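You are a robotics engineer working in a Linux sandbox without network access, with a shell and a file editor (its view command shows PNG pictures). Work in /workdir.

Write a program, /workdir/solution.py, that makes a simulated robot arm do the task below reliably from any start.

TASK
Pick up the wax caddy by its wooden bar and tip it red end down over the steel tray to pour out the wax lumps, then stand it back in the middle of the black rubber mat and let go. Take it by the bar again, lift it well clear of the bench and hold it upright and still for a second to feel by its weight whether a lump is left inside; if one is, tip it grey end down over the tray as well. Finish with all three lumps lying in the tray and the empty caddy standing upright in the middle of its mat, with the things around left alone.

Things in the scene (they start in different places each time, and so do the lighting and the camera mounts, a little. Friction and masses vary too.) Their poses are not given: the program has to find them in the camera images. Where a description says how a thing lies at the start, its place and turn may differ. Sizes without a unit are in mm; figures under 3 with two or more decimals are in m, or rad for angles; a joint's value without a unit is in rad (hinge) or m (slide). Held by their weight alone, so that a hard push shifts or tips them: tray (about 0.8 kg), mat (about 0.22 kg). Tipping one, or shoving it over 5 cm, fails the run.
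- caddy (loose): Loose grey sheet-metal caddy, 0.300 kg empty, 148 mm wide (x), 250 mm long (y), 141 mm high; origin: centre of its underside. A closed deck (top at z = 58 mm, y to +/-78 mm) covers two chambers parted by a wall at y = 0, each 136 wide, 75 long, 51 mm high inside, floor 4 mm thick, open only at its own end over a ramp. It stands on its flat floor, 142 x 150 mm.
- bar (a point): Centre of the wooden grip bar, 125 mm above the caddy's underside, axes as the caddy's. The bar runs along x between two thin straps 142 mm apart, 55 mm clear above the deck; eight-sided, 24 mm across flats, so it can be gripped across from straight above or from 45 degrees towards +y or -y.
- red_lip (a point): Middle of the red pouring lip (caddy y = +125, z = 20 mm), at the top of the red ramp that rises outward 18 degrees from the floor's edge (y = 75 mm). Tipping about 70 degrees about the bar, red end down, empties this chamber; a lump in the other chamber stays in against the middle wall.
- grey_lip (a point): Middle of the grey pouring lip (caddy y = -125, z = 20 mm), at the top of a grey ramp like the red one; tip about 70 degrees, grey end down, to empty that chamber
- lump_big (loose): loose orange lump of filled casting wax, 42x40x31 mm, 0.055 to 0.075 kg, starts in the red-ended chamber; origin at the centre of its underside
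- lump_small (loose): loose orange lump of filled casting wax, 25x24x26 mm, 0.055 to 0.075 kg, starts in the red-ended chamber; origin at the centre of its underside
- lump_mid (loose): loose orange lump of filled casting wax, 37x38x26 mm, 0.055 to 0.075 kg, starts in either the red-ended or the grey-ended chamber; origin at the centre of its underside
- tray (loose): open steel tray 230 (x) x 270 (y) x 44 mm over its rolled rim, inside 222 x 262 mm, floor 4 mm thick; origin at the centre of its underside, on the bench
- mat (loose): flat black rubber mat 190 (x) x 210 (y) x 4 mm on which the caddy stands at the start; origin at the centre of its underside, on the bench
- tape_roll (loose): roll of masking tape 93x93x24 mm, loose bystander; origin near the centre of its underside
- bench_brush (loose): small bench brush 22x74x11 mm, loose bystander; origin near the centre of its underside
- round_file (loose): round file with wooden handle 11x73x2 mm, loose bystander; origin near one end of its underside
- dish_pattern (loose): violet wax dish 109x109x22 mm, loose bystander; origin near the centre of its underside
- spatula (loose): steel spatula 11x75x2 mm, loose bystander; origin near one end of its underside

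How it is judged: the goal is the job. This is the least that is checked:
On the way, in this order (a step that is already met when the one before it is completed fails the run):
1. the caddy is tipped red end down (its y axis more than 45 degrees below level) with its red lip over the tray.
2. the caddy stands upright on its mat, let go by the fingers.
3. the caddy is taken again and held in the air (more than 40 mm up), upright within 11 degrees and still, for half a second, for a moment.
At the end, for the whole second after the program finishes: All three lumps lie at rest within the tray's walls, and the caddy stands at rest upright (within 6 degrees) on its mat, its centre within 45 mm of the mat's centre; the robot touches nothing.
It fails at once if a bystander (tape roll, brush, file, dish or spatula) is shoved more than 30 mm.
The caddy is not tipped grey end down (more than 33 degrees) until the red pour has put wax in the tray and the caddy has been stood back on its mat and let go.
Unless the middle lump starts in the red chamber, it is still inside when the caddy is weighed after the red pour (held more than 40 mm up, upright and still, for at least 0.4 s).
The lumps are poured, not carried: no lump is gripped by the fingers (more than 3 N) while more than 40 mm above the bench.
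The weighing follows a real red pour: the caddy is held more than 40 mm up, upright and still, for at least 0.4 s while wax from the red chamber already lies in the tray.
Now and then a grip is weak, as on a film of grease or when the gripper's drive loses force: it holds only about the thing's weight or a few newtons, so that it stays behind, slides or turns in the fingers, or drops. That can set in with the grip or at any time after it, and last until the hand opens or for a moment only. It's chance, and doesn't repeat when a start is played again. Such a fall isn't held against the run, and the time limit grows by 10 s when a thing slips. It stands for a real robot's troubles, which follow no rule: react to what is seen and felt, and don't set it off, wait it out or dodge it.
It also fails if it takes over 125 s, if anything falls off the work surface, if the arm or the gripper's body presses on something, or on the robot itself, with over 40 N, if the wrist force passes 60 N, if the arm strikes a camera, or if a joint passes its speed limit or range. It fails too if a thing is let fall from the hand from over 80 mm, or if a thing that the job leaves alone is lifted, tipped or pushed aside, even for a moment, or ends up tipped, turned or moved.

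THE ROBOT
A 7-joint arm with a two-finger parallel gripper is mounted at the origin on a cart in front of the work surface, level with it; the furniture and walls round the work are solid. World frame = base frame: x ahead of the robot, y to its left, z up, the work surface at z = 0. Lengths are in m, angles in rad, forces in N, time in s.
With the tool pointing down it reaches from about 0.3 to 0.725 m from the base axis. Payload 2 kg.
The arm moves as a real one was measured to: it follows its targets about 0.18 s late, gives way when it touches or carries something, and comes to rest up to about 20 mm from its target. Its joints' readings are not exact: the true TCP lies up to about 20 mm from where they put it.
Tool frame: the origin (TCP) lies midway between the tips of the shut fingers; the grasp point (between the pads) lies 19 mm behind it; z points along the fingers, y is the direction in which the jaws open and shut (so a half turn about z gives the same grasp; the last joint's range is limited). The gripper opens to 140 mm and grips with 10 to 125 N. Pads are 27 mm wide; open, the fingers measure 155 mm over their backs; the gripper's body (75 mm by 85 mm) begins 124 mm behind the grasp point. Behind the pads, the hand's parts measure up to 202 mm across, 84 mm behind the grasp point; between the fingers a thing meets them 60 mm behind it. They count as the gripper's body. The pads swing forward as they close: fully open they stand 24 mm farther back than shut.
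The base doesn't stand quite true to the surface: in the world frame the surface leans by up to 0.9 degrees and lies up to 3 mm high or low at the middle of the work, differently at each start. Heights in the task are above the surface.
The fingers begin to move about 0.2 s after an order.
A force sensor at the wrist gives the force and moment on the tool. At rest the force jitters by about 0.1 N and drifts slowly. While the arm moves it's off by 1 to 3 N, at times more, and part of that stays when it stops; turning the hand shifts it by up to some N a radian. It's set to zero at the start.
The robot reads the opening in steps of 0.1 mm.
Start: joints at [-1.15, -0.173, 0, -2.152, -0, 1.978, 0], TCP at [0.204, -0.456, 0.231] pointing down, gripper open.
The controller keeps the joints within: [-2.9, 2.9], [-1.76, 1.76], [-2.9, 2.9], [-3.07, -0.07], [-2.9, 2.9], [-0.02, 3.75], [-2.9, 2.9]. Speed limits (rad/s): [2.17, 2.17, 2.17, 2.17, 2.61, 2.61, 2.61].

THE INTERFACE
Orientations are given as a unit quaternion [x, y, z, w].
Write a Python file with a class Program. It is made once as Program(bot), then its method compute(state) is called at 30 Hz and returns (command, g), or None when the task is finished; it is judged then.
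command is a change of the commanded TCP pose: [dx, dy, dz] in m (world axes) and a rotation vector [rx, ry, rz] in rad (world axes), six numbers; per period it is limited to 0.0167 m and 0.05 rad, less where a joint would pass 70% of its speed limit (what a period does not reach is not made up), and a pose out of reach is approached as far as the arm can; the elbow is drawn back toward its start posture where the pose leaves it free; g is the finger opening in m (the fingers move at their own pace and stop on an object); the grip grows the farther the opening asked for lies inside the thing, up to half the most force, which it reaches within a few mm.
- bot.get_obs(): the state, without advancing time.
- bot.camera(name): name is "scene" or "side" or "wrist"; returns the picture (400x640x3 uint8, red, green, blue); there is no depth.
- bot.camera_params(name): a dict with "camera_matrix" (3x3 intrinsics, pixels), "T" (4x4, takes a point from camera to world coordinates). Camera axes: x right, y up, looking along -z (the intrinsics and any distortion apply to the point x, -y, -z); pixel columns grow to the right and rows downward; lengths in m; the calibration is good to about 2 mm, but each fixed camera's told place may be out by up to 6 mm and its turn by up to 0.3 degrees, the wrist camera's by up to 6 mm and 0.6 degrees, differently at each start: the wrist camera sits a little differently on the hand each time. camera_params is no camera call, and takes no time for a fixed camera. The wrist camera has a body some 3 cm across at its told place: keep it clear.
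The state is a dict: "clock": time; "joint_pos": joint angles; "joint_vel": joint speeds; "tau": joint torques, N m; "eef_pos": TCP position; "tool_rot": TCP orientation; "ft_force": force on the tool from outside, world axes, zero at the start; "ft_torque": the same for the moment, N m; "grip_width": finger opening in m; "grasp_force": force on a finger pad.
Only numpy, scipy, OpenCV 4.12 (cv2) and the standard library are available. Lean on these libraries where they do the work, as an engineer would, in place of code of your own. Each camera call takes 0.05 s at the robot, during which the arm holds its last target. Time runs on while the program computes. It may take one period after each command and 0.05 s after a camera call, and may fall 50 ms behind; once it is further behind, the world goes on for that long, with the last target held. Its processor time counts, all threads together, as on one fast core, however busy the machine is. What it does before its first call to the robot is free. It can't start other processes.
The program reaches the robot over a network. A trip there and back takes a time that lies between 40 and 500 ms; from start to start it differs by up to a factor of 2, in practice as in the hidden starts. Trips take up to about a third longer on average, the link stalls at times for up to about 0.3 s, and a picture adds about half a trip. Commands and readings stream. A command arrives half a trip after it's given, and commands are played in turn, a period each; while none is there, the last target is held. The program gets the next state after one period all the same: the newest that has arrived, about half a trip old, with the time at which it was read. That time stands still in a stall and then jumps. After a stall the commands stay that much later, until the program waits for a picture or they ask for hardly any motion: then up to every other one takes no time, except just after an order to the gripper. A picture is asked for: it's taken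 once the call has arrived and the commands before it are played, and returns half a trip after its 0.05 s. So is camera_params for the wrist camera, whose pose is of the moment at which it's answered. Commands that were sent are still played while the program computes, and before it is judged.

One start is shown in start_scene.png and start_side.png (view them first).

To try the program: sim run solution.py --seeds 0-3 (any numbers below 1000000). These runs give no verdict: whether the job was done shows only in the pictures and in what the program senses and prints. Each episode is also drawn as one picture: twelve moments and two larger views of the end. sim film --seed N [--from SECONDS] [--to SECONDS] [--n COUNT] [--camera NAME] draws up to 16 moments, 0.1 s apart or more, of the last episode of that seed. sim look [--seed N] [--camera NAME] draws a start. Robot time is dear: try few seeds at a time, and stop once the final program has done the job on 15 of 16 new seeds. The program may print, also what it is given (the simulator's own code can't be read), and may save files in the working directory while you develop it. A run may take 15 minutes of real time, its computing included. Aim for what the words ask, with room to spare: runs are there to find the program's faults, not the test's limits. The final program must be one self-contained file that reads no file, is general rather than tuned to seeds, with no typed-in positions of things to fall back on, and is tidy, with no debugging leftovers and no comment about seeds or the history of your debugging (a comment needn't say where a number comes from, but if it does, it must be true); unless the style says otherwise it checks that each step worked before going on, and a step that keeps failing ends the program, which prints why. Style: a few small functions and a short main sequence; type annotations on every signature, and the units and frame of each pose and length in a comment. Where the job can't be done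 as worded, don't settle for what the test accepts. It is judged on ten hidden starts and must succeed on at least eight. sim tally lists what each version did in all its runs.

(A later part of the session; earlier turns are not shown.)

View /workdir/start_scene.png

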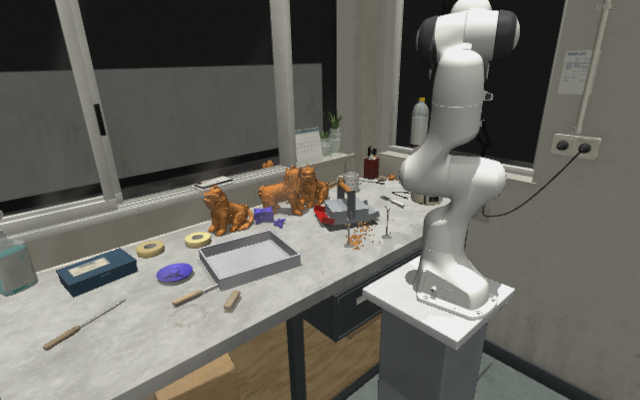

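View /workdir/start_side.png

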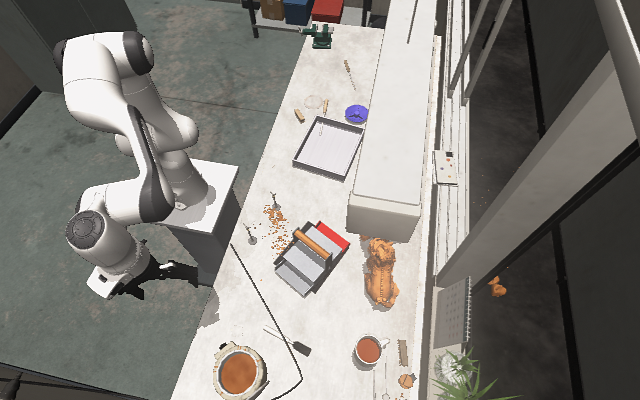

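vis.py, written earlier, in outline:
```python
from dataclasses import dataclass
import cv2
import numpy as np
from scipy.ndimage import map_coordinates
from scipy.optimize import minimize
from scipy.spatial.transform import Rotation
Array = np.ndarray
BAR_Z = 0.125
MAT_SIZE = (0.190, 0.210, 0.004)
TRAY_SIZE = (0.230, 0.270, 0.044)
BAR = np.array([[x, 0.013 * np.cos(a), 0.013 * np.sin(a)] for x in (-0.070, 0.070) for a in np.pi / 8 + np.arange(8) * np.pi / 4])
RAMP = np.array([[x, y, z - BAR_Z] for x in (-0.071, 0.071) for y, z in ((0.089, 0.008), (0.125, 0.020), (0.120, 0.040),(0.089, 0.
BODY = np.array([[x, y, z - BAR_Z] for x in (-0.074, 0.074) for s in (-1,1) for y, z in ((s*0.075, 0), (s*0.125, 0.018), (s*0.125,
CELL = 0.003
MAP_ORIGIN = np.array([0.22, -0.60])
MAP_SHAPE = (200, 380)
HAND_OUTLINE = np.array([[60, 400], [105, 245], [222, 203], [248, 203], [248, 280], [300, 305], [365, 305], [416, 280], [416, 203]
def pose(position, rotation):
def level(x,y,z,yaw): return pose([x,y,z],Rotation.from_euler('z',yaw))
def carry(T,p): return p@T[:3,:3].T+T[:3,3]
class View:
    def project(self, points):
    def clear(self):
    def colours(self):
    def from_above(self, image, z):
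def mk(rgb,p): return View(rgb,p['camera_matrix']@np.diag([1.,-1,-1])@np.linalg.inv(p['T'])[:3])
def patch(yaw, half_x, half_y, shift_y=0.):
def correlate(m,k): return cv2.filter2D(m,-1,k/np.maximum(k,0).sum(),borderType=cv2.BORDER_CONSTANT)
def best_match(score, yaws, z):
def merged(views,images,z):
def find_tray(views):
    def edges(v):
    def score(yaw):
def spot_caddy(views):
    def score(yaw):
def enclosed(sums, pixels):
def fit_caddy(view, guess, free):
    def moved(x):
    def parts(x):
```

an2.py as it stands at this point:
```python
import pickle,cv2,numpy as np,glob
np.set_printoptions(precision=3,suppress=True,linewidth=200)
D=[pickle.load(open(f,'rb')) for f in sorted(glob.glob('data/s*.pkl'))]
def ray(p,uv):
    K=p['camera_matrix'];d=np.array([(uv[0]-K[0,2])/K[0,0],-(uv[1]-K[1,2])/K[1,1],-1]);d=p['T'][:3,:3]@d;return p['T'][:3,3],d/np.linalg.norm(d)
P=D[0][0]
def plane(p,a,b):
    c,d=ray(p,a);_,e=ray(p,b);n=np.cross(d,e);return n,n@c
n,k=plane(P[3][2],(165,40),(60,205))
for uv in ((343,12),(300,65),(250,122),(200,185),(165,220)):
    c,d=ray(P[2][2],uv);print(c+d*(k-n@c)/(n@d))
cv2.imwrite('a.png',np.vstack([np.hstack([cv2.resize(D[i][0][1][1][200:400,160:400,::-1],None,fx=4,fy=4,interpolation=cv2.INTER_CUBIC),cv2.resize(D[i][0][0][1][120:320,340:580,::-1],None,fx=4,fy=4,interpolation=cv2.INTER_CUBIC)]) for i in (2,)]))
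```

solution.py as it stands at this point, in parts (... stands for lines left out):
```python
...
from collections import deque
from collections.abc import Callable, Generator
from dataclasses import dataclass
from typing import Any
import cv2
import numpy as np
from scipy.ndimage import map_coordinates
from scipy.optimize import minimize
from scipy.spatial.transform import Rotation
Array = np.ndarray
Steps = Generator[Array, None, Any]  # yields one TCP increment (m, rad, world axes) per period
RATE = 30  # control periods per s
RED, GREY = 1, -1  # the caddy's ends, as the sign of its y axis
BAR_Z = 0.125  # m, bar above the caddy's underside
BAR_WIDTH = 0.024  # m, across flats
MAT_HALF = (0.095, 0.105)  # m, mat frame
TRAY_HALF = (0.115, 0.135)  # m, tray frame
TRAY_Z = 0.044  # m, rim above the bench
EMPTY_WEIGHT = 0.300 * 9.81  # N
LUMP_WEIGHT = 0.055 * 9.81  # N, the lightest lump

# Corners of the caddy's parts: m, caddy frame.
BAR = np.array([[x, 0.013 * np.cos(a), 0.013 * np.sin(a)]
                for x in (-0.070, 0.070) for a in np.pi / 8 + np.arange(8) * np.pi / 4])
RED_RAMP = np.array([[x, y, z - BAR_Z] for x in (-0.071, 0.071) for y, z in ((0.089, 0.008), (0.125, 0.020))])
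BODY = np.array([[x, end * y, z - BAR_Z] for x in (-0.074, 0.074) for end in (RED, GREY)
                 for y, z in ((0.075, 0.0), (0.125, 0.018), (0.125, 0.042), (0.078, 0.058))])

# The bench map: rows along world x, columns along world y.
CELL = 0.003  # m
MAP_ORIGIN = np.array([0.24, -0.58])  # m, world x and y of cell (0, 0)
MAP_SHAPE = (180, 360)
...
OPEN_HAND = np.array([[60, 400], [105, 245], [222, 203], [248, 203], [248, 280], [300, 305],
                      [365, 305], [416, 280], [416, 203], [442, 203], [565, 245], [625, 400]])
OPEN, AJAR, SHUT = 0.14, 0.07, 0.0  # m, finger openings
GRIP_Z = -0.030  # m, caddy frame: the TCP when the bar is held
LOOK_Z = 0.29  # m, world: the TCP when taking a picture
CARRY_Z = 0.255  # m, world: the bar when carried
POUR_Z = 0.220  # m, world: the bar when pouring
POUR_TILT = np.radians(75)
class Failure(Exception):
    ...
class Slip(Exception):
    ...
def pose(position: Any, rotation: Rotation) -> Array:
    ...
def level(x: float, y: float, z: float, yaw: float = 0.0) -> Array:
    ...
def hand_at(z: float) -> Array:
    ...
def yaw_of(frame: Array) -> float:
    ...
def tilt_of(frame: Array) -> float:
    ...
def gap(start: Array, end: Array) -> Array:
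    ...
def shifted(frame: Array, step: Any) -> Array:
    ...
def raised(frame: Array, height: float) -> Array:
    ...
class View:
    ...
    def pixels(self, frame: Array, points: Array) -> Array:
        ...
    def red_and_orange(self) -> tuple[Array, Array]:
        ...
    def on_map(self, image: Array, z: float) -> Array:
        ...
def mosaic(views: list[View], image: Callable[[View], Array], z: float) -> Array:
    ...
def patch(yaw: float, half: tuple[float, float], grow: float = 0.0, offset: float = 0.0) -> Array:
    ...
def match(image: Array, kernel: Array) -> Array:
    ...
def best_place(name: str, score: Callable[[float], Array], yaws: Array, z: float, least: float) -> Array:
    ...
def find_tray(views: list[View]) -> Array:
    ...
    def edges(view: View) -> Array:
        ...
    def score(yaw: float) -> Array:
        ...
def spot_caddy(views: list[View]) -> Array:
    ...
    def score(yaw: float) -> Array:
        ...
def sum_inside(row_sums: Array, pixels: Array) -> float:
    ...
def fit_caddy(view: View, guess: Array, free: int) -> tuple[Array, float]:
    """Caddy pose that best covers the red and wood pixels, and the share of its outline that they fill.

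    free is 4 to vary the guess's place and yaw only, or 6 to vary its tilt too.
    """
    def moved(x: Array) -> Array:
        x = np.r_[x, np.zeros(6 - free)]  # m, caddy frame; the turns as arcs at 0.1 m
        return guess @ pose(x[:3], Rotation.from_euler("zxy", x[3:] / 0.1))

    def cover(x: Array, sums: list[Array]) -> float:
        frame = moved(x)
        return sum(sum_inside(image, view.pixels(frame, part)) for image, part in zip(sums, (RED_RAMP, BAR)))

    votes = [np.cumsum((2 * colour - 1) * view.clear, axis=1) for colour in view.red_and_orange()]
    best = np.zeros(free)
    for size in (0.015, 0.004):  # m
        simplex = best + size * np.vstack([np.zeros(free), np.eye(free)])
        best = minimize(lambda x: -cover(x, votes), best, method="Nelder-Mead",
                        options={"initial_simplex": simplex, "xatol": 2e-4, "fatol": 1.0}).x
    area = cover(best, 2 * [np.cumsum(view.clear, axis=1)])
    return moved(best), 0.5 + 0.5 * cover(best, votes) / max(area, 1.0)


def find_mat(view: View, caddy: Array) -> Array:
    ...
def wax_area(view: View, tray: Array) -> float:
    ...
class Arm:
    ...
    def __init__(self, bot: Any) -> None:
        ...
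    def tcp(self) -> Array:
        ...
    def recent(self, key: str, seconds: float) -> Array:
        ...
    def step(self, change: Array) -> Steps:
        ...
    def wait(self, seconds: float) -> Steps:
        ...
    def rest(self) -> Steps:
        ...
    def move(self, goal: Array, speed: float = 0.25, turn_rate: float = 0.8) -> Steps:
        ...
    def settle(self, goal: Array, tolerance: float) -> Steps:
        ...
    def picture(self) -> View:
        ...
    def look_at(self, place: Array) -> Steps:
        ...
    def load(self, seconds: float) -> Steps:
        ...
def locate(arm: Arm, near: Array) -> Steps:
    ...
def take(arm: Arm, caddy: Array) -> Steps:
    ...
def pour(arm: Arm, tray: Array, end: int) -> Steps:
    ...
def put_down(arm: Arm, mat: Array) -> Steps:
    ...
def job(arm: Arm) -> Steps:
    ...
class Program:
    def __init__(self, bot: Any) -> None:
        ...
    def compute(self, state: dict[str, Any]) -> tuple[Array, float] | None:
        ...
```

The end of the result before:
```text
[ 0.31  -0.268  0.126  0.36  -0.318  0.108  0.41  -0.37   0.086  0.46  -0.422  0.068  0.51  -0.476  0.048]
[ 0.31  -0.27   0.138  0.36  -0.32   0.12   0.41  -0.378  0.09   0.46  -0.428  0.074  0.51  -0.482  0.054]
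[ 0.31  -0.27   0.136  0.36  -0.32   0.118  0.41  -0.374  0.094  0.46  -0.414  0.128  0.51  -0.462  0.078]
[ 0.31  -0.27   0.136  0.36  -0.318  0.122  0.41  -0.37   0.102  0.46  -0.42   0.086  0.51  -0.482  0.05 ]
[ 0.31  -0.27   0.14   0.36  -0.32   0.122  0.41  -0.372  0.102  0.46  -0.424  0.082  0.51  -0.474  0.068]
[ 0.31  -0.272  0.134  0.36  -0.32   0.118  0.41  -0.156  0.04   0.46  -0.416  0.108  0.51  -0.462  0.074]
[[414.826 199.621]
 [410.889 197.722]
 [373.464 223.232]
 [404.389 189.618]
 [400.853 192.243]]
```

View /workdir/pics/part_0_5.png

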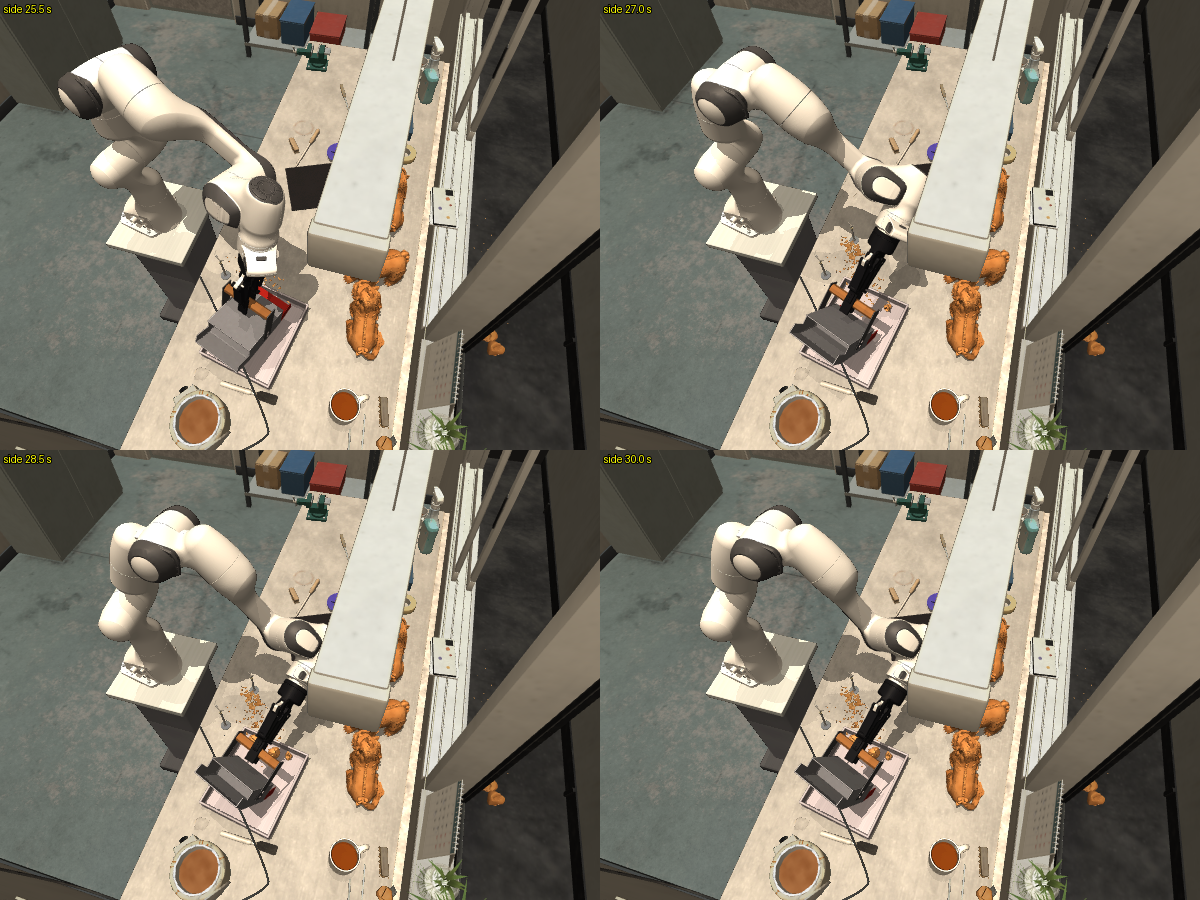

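```bash
cd /workdir; for s in $(seq 11 42); do sim look --seed $s --camera side; done | sed 's/picture: //' > looks.txt; python3 -c "
import cv2,numpy as np
I=[cv2.putText(cv2.resize(cv2.imread(f.strip())[90:370,220:400],None,fx=1.4,fy=1.4,interpolation=cv2.INTER_CUBIC),str(11+i),(5,25),0,.8,(0,255,0),2) for i,f in enumerate(open('looks.txt'))]
cv2.imwrite('a.png',np.vstack([np.hstack(I[i:i+8]) for i in range(0,32,8)]))
"
cat > t2.py <<'E'
from solution import *
import pickle,glob
np.set_printoptions(precision=4,suppress=True,linewidth=200)
def d(T): return np.r_[T[:3,3],np.degrees(Rotation.from_matrix(T[:3,:3]).as_euler('ZXY'))]
SH=np.array([[60,400],[240,235],[290,228],[298,195],[370,195],[378,228],[430,235],[620,400]])
out=[]
for f in sorted(glob.glob('data/r*.pkl')):
    P,L=pickle.load(open(f,'rb'));print(f)
    for t,rgb,pr,cl,tcp in P:
        s=min(L,key=lambda s:abs(s['clock']-t))
        if not s['holding']: continue
        v=View(rgb,pr,cv2.fillPoly(np.ones((400,640),np.float32),[SH],0))
        g=tcp@np.linalg.inv(hand_at(GRIP_Z));C,fl=fit_caddy(v,g,6);print(t,d(np.linalg.inv(g)@C),fl,s['grip_width'])
        im=cv2.resize(rgb[...,::-1],None,fx=2,fy=2,interpolation=cv2.INTER_CUBIC)
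        for p in (BAR,RED_RAMP): cv2.polylines(im,[cv2.convexHull(((v.pixels(C,p)+.5)*2-.5).round().astype(np.int32))],True,(255,255,0),1)
        out.append(im[200:700,500:1000])
cv2.imwrite('b.png',np.vstack([np.hstack(out[i:i+4]) for i in (0,4,8)]))
E
python3 t2.py
```

View /workdir/a.png

View /workdir/b.png

```text
data/r20977_1302.pkl
18.6083 [ 0.0004  0.0014  0.0005  1.2195 -0.6098  2.3772] 0.9093079303430758 0.021252
28.45 [-0.0057  0.0035  0.0048  1.6275 -0.1013 -2.119 ] 0.9051346650916275 0.021252
54.2833 [-0.0002  0.0011  0.0032 -0.6904  0.8148  0.8532] 0.9064517252512505 0.021665999999999998
63.9 [ 0.0001  0.0015  0.0022 -0.3161 -0.4053  0.275 ] 0.9144850756589413 0.021665999999999998
data/r21001_1299.pkl
17.2917 [-0.0068  0.0017  0.0068  1.0193  0.4465 -3.4306] 0.9370112947217728 0.022632
27.8917 [-0.0054  0.0021 -0.001   1.26    2.7306 -1.8339] 0.9536811675037168 0.022632
55.5083 [-0.006   0.0027  0.0043  2.2265  0.5443  0.5303] 0.8904828382707748 0.022632
65.925 [-0.004   0.0027 -0.0064  1.3369  1.1646 -0.3459] 0.9362835459655232 0.022632
data/r21003_1300.pkl
19.775 [-0.0006  0.0025  0.0091  1.2659 -0.2782 -2.3219] 0.9325194698915067 0.022355999999999997
29.5333 [-0.0021  0.0013  0.0052 -2.0155  7.9819  0.3393] 0.9847185740843047 0.022355999999999997
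61.6833 [-0.0062  0.0021  0.004   0.0079  0.7698 -1.1097] 0.9285832489385302 0.022355999999999997
data/r21012_1298.pkl
19.9083 [-0.0003  0.0013  0.0099  0.7573 -0.4558 -0.225 ] 0.8901289164985038 0.022632
30.4 [-0.0012  0.0016  0.012   0.8465  1.1192 -1.6647] 0.9160719598965259 0.022632
60.425 [ 0.0004  0.0008  0.0068  0.0164 -0.3067 -1.2462] 0.9126671506338889 0.02277
69.4333 [ 0.0011  0.002   0.0039  0.6291 -0.3862 -1.6104] 0.9230997297756969 0.02277
```

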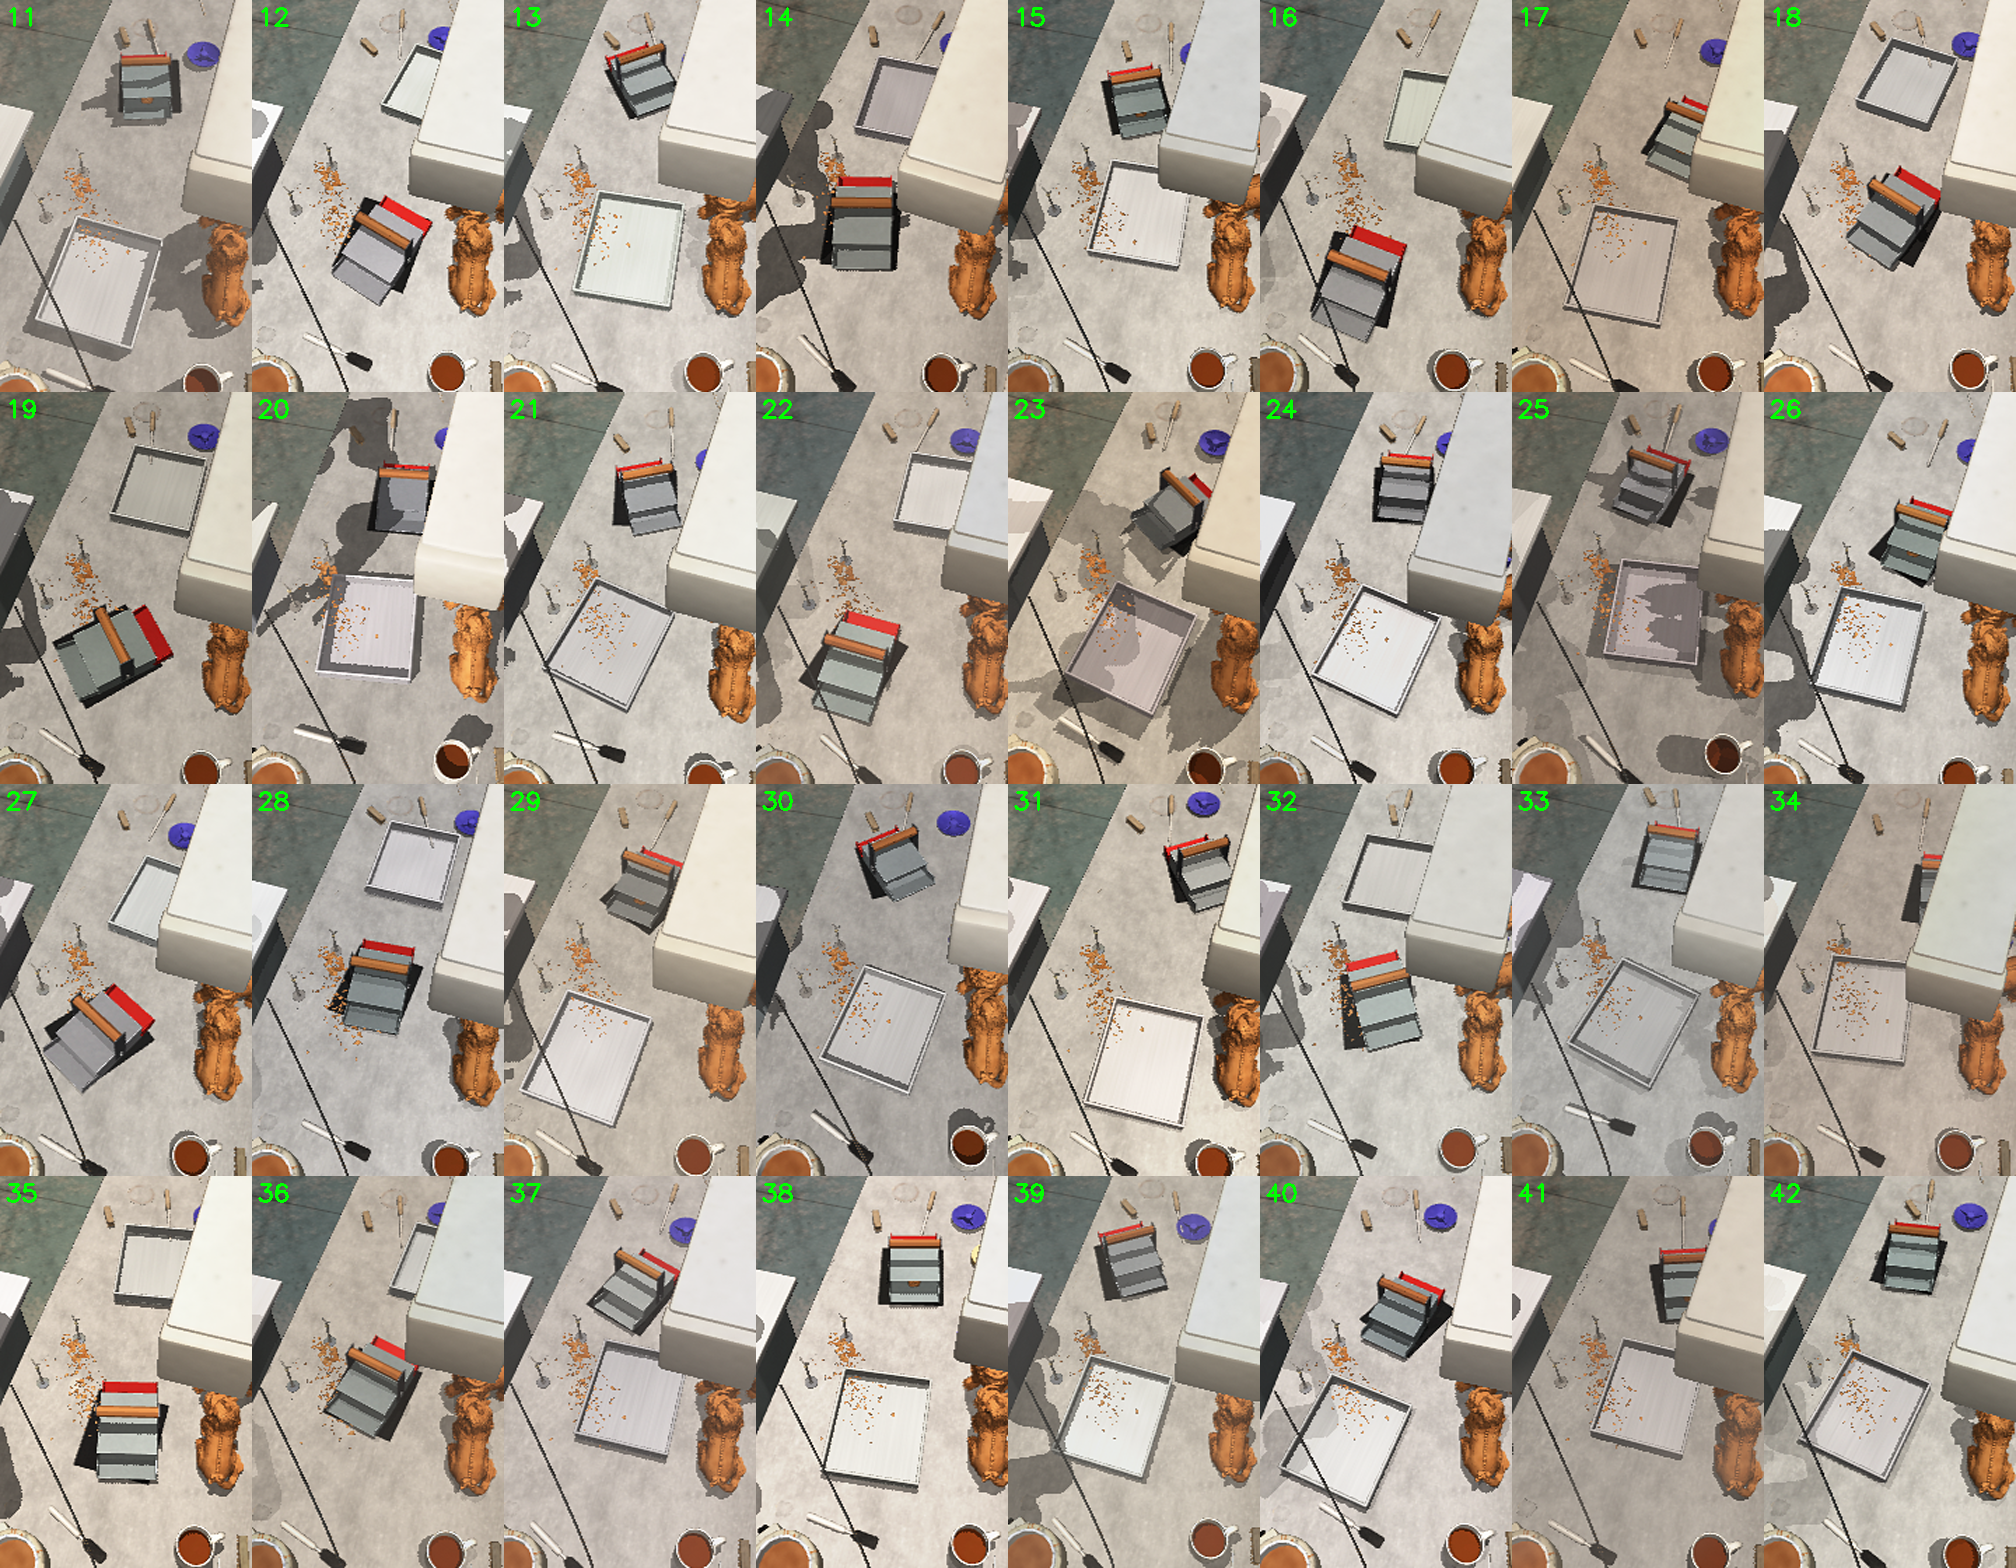

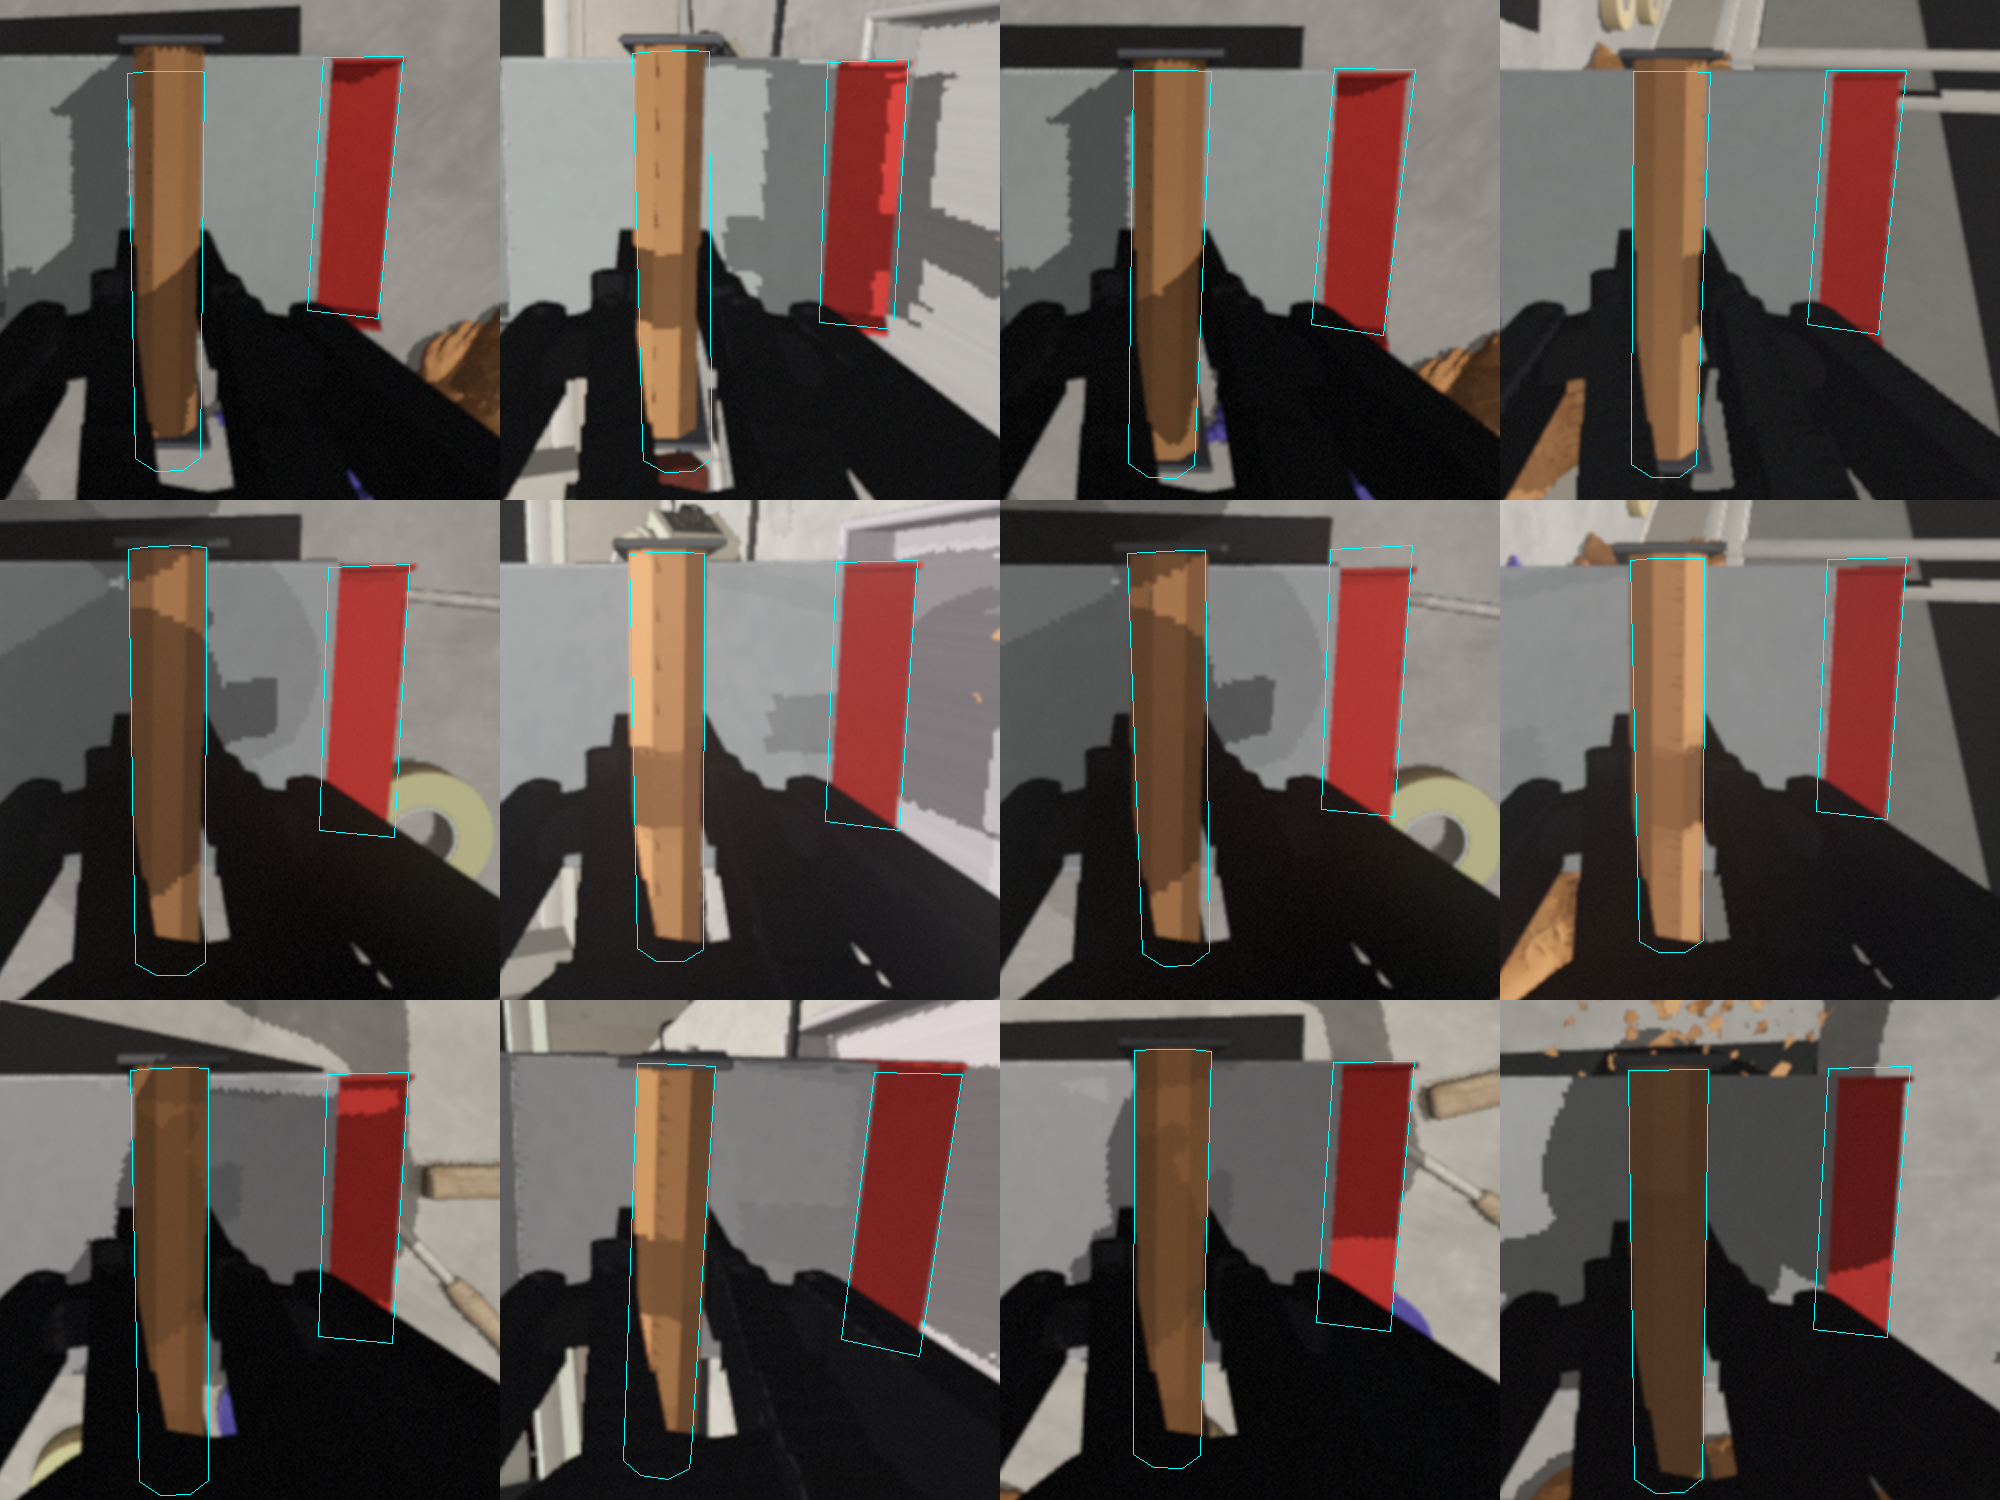

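```bash
cd /workdir; cat solution.py > probe.py; cat >> probe.py <<'E'
def job(arm):
    yield from arm.move(level(.5,-.05,0)@hand_at(.2))
    yield from arm.rest(); yield from arm.wait(2)
    def rd():
        f=yield from arm.load(.8)
        print(f"{arm.states[-1]['clock']:.1f} {f:.2f}",arm.recent('tau',.8).mean(0)[[1,3,5]],arm.recent('tau',.8).std(0)[[1,3,5]],arm.tcp[:3,3])
    yield from rd()
    for _ in range(6): yield from rd()
    for d,sp,n in ((.07,.025,3),(.07,.15,4),(.012,.03,5)):
        print('speed',d,sp)
        for k in range(n):
            for s in (1,-1):
                yield from arm.move(raised(arm.target,s*d),speed=sp); yield from arm.rest(); yield from rd()
E
cat tail.py >> probe.py; sim run probe.py --seeds 3-4
```

```text
seed 3: ran (79.98 s)
  peaks (forces smoothed over 0.04 s; joint_speed as a share of its limit): {'wrist_N': 1.05, 'joint_speed': 0.23}
  printed:
    6.3 0.35 [-26.0107  25.1571   3.1499] [0.0573 0.0039 0.0046] [ 0.492  -0.0473  0.1987]
    7.1 0.21 [-26.1701  25.1571   3.1528] [0.0348 0.0042 0.0044] [ 0.4919 -0.0474  0.1987]
    7.9 0.23 [-26.2659  25.1573   3.1536] [0.0207 0.0036 0.0039] [ 0.4919 -0.0474  0.1987]
    8.7 0.24 [-26.3287  25.1567   3.1544] [0.0153 0.0051 0.0044] [ 0.4919 -0.0474  0.1987]
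    9.5 0.32 [-26.3686  25.1558   3.1553] [0.0108 0.0038 0.0042] [ 0.4919 -0.0474  0.1987]
    10.3 0.25 [-26.3952  25.1565   3.1567] [0.007  0.0041 0.0048] [ 0.4919 -0.0474  0.1987]
    11.1 0.28 [-26.4138  25.1556   3.1547] [0.0052 0.0035 0.0051] [ 0.4919 -0.0474  0.1987]
    speed 0.07 0.025
    15.6 0.58 [-28.5413  25.923    1.646 ] [0.0035 0.0045 0.0038] [ 0.5065 -0.0485  0.2623]
    20.1 0.14 [-27.1226  23.4096   3.2577] [0.0031 0.0032 0.0049] [ 0.4965 -0.0479  0.2022]
    24.6 0.49 [-28.5509  25.9231   1.6468] [0.0033 0.0045 0.0036] [ 0.5065 -0.0485  0.2623]
    29.1 0.24 [-27.1255  23.4089   3.2577] [0.0037 0.0033 0.004 ] [ 0.4965 -0.048   0.2022]
    33.6 0.29 [-28.5493  25.9213   1.646 ] [0.0055 0.0039 0.0049] [ 0.5065 -0.0484  0.2623]
    38.1 0.04 [-27.1268  23.4104   3.2582] [0.0037 0.004  0.0039] [ 0.4965 -0.0481  0.2022]
    speed 0.07 0.15
    40.4 0.10 [-27.1499  25.3574   1.6589] [0.0047 0.0048 0.0042] [ 0.5055 -0.0483  0.2658]
    42.7 0.03 [-28.4177  23.9      3.2448] [0.0045 0.0035 0.0049] [ 0.4972 -0.0481  0.1988]
    45.0 0.36 [-27.1766  25.3857   1.66  ] [0.0046 0.0031 0.0042] [ 0.5055 -0.0483  0.2657]
    47.2 0.20 [-28.4217  23.9001   3.2454] [0.0048 0.0045 0.0043] [ 0.4972 -0.0481  0.1988]
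    49.5 0.26 [-27.1501  25.3928   1.6589] [0.004  0.0041 0.0043] [ 0.5054 -0.0484  0.2657]
    51.8 0.27 [-28.4208  23.9013   3.2439] [0.0039 0.0053 0.004 ] [ 0.4972 -0.0481  0.1988]
    54.0 0.45 [-27.1317  25.3734   1.6581] [0.005  0.0036 0.0038] [ 0.5054 -0.0484  0.2658]
    56.3 0.05 [-28.4123  23.9009   3.2445] [0.0052 0.0052 0.0058] [ 0.4972 -0.048   0.1988]
    speed 0.012 0.03
    58.4 0.16 [-29.0549  25.2821   2.5104] [0.0047 0.0041 0.0046] [ 0.5002 -0.0484  0.2054]
    60.7 0.06 [-27.1253  23.4389   3.1188] [0.0042 0.0036 0.0045] [ 0.4973 -0.0481  0.202 ]
    63.0 0.28 [-29.2102  25.3695   2.5365] [0.0039 0.0035 0.0038] [ 0.5    -0.0484  0.2049]
    65.1 0.15 [-27.1206  23.4277   3.1169] [0.0041 0.0043 0.005 ] [ 0.4973 -0.0481  0.202 ]
    67.3 0.25 [-29.1768  25.3482   2.53  ] [0.0041 0.003  0.0035] [ 0.5001 -0.0484  0.205 ]
    69.6 0.39 [-27.1212  23.4301   3.1181] [0.0055 0.0047 0.0036] [ 0.4973 -0.0481  0.202 ]
    71.8 0.33 [-29.1767  25.3506   2.5287] [0.0044 0.0046 0.0049] [ 0.5001 -0.0484  0.205 ]
    74.0 0.45 [-27.1197  23.4321   3.1171] [0.0046 0.004  0.0034] [ 0.4973 -0.0481  0.202 ]
    76.2 0.33 [-29.1748  25.3488   2.5307] [0.0042 0.0034 0.0039] [ 0.5001 -0.0484  0.205 ]
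    78.4 0.30 [-27.117   23.43     3.1167] [0.0039 0.0037 0.0044] [ 0.4973 -0.0481  0.202 ]
    data/r21480_1822.pkl
seed 4: ran (78.27 s)
  peaks (forces smoothed over 0.04 s; joint_speed as a share of its limit): {'wrist_N': 1.1, 'joint_speed': 0.22}
  printed:
    6.2 -0.03 [-25.4166  25.3312   3.2052] [0.0558 0.0037 0.0032] [ 0.492  -0.0473  0.1987]
    6.9 -0.05 [-25.5749  25.3317   3.2073] [0.0338 0.0043 0.0029] [ 0.4919 -0.0474  0.1987]
    7.8 -0.08 [-25.671   25.3314   3.2082] [0.0228 0.0041 0.004 ] [ 0.4919 -0.0474  0.1987]
    8.6 0.06 [-25.7322  25.3321   3.2092] [0.0137 0.0036 0.0043] [ 0.4919 -0.0474  0.1987]
    9.4 0.05 [-25.7691  25.3315   3.2099] [0.0081 0.0038 0.0032] [ 0.4919 -0.0474  0.1987]
    10.2 0.00 [-25.7957  25.33     3.2099] [0.0071 0.0043 0.005 ] [ 0.4919 -0.0474  0.1987]
    11.0 0.00 [-25.811   25.3292   3.211 ] [0.0073 0.0046 0.0039] [ 0.4919 -0.0474  0.1987]
    speed 0.07 0.025
    15.4 0.12 [-27.8369  26.0156   1.6995] [0.004  0.0042 0.0033] [ 0.5065 -0.0485  0.2623]
    20.0 -0.15 [-26.5182  23.5746   3.3121] [0.0051 0.0039 0.0041] [ 0.4965 -0.0479  0.2022]
    24.5 -0.13 [-27.8437  26.0159   1.7   ] [0.0045 0.0038 0.0043] [ 0.5065 -0.0485  0.2623]
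    29.0 -0.08 [-26.5183  23.5734   3.3122] [0.0047 0.0041 0.0029] [ 0.4965 -0.048   0.2022]
    33.5 0.55 [-27.8464  26.0179   1.7012] [0.0036 0.0047 0.0036] [ 0.5065 -0.0484  0.2623]
    38.0 0.26 [-26.5188  23.5728   3.3135] [0.0038 0.0035 0.0037] [ 0.4965 -0.0481  0.2022]
    speed 0.07 0.15
    40.1 0.11 [-26.4467  25.4496   1.7119] [0.0042 0.0048 0.0049] [ 0.5055 -0.0483  0.2658]
    42.3 0.03 [-27.8171  24.068    3.3   ] [0.0052 0.0038 0.0049] [ 0.4972 -0.0481  0.1988]
    44.5 0.13 [-26.4201  25.4617   1.712 ] [0.0035 0.0043 0.0049] [ 0.5054 -0.0483  0.2658]
    46.7 -0.14 [-27.8175  24.0666   3.2999] [0.0037 0.0037 0.0036] [ 0.4972 -0.0481  0.1988]
    48.9 0.29 [-27.0133  25.7842   1.7078] [0.004  0.0043 0.0042] [ 0.5056 -0.0484  0.2641]
    51.1 0.22 [-27.7276  24.0184   3.3012] [0.0039 0.0033 0.0036] [ 0.4972 -0.048   0.1991]
    53.3 0.18 [-26.4238  25.4601   1.712 ] [0.0035 0.0037 0.0045] [ 0.5054 -0.0484  0.2658]
    55.4 -0.08 [-27.7428  24.0396   3.3021] [0.0038 0.0047 0.0047] [ 0.4972 -0.048   0.199 ]
    speed 0.012 0.03
    57.5 0.25 [-28.423   25.4472   2.5767] [0.004  0.0032 0.0041] [ 0.5001 -0.0484  0.2054]
    59.6 -0.20 [-26.5106  23.5982   3.1815] [0.0044 0.0044 0.0031] [ 0.4973 -0.0481  0.202 ]
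    61.7 0.06 [-28.5425  25.5134   2.5943] [0.0039 0.0047 0.0035] [ 0.5    -0.0483  0.205 ]
    63.8 -0.33 [-26.5109  23.595    3.1813] [0.0051 0.0047 0.0034] [ 0.4973 -0.0481  0.202 ]
    65.9 0.21 [-28.5446  25.512    2.5959] [0.0037 0.0044 0.0031] [ 0.5    -0.0483  0.205 ]
    68.0 0.02 [-26.5106  23.5952   3.1813] [0.0033 0.0034 0.0035] [ 0.4973 -0.0481  0.202 ]
    70.1 0.00 [-28.5457  25.513    2.5944] [0.0042 0.0044 0.0042] [ 0.5    -0.0483  0.205 ]
    72.3 -0.18 [-26.5108  23.5934   3.1816] [0.0041 0.0034 0.004 ] [ 0.4973 -0.0481  0.202 ]
    74.5 -0.11 [-28.5434  25.5143   2.5935] [0.0038 0.0038 0.0053] [ 0.5    -0.0483  0.2051]
    76.8 0.11 [-26.5112  23.5949   3.1823] [0.0046 0.0028 0.004 ] [ 0.4973 -0.0481  0.202 ]
    data/r21478_1823.pkl
seed 3 drawn, picture: /workdir/pics/film_14_3.png
seed 4 drawn, picture: /workdir/pics/film_14_4.png
2 run
```

```bash
cd /workdir; cat > an4.py <<'E'
import pickle,cv2,numpy as np,glob
from vis import mk
from scipy.ndimage import map_coordinates
np.set_printoptions(precision=3,suppress=True,linewidth=200)
D=[pickle.load(open(f,'rb')) for f in sorted(glob.glob('data/s*.pkl'))]
x,y,z=np.mgrid[.6:.85:.005,-.45:.4:.01,.02:.3:.01];pts=np.c_[x.ravel(),y.ravel(),z.ravel()]
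ok=np.ones(len(pts),bool)
for k in (0,2,3,4):
    votes=0
    for P,L in D:
        v=mk(P[k][1],P[k][2]);m=cv2.dilate(((v.colours()[1]>.3)|((v.clear()==0)&(v.rgb.max(2)<35)&(k>0))).astype(np.float32),np.ones((3,3)))
        votes=votes+map_coordinates(m,v.project(pts).T[::-1],order=0,cval=1)
    ok&=votes>=4
o=ok.reshape(x.shape)
for j in range(0,o.shape[1],3):
    print(round(y[0,j,0],2),[ (round(x[:,j,0][o[:,j,k].argmax()],3).item() if o[:,j,k].any() else None) for k in (2,6,10,14,16,18,20)])
print(z[0,0,[2,6,10,14,16,18,20]])
E
python3 an4.py
python3 - <<'E'
import re
s=open('/workdir/solution.py').read()
s=s.replace("for x in (-0.070, 0.070) for a","for x in (-0.071, 0.071) for a").replace("((0.089, 0.008), (0.125, 0.020))","((0.093, 0.010), (0.125, 0.020))")
s=s.replace("np.cumsum((2 * colour - 1) * view.clear, axis=1) for","np.cumsum(cv2.GaussianBlur((2 * colour - 1) * view.clear, (0, 0), 1.0), axis=1)\n             for")
s=s.replace("for size in (0.015, 0.004):","for size in (0.015, -0.006, 0.003):")
open('/workdir/solution.py','w').write(s)
E
cat > t3.py <<'E'
from solution import *
import pickle,glob,time
np.set_printoptions(precision=4,suppress=True,linewidth=200)
def d(T): return np.r_[T[:3,3],np.degrees(Rotation.from_matrix(T[:3,:3]).as_euler('ZXY'))]
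for f in sorted(glob.glob('data/r2[01][09]*.pkl')):
    P,L=pickle.load(open(f,'rb'));print(f)
    for k in (2,6,len(P)-2):
        t,rgb,pr,cl,tcp=P[k];v=View(rgb,pr,cl.astype(np.float32));g=spot_caddy([v]);t=time.time()
        a,fa=fit_caddy(v,g,6);t=time.time()-t;b,fb=fit_caddy(v,g,4);print(d(a),round(fa,3),d(b)[:4],round(fb,3),round(t,2))
E
python3 t3.py; python3 t2.py
```

```text
-0.45 [0.83, None, None, None, None, None, None]
-0.42 [0.805, None, None, None, None, None, None]
-0.39 [0.815, 0.78, None, None, None, None, None]
-0.36 [None, 0.78, None, None, None, None, None]
-0.33 [0.8, None, None, None, None, None, None]
-0.3 [0.78, 0.785, 0.705, None, None, None, None]
-0.27 [0.765, 0.755, 0.69, None, None, None, None]
-0.24 [0.75, 0.76, 0.8, None, None, None, None]
-0.21 [0.75, 0.725, 0.715, 0.775, 0.775, None, None]
-0.18 [0.74, 0.755, 0.75, 0.74, 0.74, None, None]
-0.15 [0.815, 0.725, 0.69, 0.7, 0.71, 0.71, None]
-0.12 [0.745, 0.745, 0.69, 0.675, 0.67, 0.685, None]
-0.09 [0.705, 0.695, 0.725, 0.69, 0.67, 0.655, 0.645]
-0.06 [0.735, 0.73, 0.675, 0.65, 0.64, 0.64, 0.625]
-0.03 [0.825, 0.795, 0.75, 0.72, None, None, 0.675]
0.0 [0.8, 0.775, 0.775, None, 0.72, 0.715, 0.705]
0.03 [None, None, None, None, None, 0.835, 0.78]
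0.06 [None, None, 0.79, 0.755, None, None, 0.78]
0.09 [None, None, 0.745, 0.69, 0.7, None, None]
0.12 [0.81, None, 0.705, 0.73, 0.695, None, None]
0.15 [0.765, 0.78, None, 0.71, 0.68, None, None]
0.18 [0.755, 0.74, None, None, None, None, None]
0.21 [0.765, 0.795, 0.75, None, None, None, None]
0.24 [0.8, 0.775, 0.72, 0.785, 0.845, None, None]
0.27 [0.795, 0.74, 0.71, 0.69, 0.765, 0.785, 0.835]
0.3 [0.805, 0.76, 0.73, 0.795, 0.68, 0.67, None]
0.33 [0.785, 0.755, None, 0.7, 0.69, 0.675, 0.665]
0.36 [None, None, None, 0.71, 0.7, 0.67, 0.665]
0.39 [None, None, None, None, None, None, None]
[0.04 0.08 0.12 0.16 0.18 0.2  0.22]
data/r20977_1302.pkl
[  0.5331   0.1064   0.144  -42.7305  -0.8424  -1.2592] 0.953 [  0.5332   0.1063   0.1385 -42.9974] 0.956 0.11
[  0.5336   0.1102   0.143  -40.8571  -0.7166  -2.2379] 0.948 [  0.5343   0.1096   0.1378 -40.9957] 0.954 0.12
[  0.5376   0.1033   0.1416 -40.6771  -0.3158  -1.5443] 0.954 [  0.538    0.103    0.1394 -40.8682] 0.952 0.08
data/r21001_1299.pkl
[ 0.5014  0.2839  0.1397 -1.9775 -1.9467 -1.9467] 0.943 [ 0.5031  0.284   0.1272 -1.9451] 0.961 0.1
[ 0.5054  0.2642  0.1414  0.8438 -2.1588 -1.2971] 0.943 [0.507  0.2642 0.1277 0.7319] 0.96 0.09
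[ 0.5075  0.2599  0.1377  1.0735 -1.781  -1.1904] 0.953 [0.509  0.2599 0.1286 1.2244] 0.958 0.12
data/r21003_1300.pkl
[ 0.4996  0.2939  0.1428 34.9224 -2.1157 -1.475 ] 0.955 [ 0.5008  0.2948  0.13   34.8042] 0.968 0.09
[ 0.5059  0.2862  0.143  21.1949 -1.7399 -2.1088] 0.954 [ 0.5077  0.2872  0.1319 21.1629] 0.966 0.14
[ 0.5125  0.2781  0.1452 22.6011 -1.9568 -1.5648] 0.96 [ 0.5139  0.2786  0.1346 22.3746] 0.966 0.08
data/r21012_1298.pkl
[ 0.5638 -0.2252  0.1423 -0.5801 -2.8106 -1.5654] 0.955 [ 0.5656 -0.2253  0.124  -0.7622] 0.964 0.08
[ 0.5837 -0.2258  0.1396  3.1713 -2.4504 -1.6891] 0.956 [ 0.5848 -0.2257  0.1241  3.1207] 0.966 0.09
[ 0.5839 -0.2292  0.1406  2.6488 -2.8256 -1.5107] 0.954 [ 0.5849 -0.2291  0.1226  2.6404] 0.965 0.1
data/r20977_1302.pkl
18.6083 [-0.0071  0.0014 -0.0041 -0.1192 -0.1199 -0.4452] 0.9569905165046122 0.021252
28.45 [-0.0077  0.0017 -0.0057  0.0149  1.5475 -1.8903] 0.9612598079504204 0.021252
54.2833 [-0.0023  0.0028 -0.0007  1.1881  0.4159 -2.4836] 0.9593804934152931 0.021665999999999998
63.9 [-0.0025  0.0012 -0.0015 -0.6349 -0.0597 -1.0258] 0.9724862368251028 0.021665999999999998
data/r21001_1299.pkl
17.2917 [-0.0058  0.0011  0.0034  0.2011  0.7364 -1.1801] 0.9662231258255197 0.022632
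27.8917 [-0.0058  0.0013  0.0031  0.5696  2.0369 -1.2377] 0.9740758843329923 0.022632
55.5083 [-0.0042  0.001   0.0078  0.3053  0.3652 -1.6486] 0.9724252669842166 0.022632
65.925 [-0.0051  0.0011  0.0014  0.1244  0.4543 -2.1735] 0.9720028064989016 0.022632
data/r21003_1300.pkl
19.775 [-0.0017  0.002   0.0078  0.1935 -0.0733 -2.0492] 0.9777297102264886 0.022355999999999997
29.5333 [-0.0002  0.0024  0.0015 -1.2035  7.7237  3.2533] 0.9929157869700204 0.022355999999999997
61.6833 [-0.0061  0.0022  0.0031  0.016   0.8824 -1.0863] 0.9689223855671343 0.022355999999999997
data/r21012_1298.pkl
19.9083 [-0.0005  0.001   0.0103  0.3001 -0.4043 -2.737 ] 0.9563434569064113 0.022632
30.4 [-0.0006  0.0011  0.0109  0.2451  1.4248 -2.5221] 0.9778509502758765 0.022632
60.425 [ 0.0003  0.001   0.0066  0.2919 -0.2436 -1.6114] 0.9500816919411479 0.02277
69.4333 [-0.      0.0007  0.0094 -0.0677 -0.5843 -2.3334] 0.9563413556567856 0.02277
data/r21478_1823.pkl
data/r21480_1822.pkl
```

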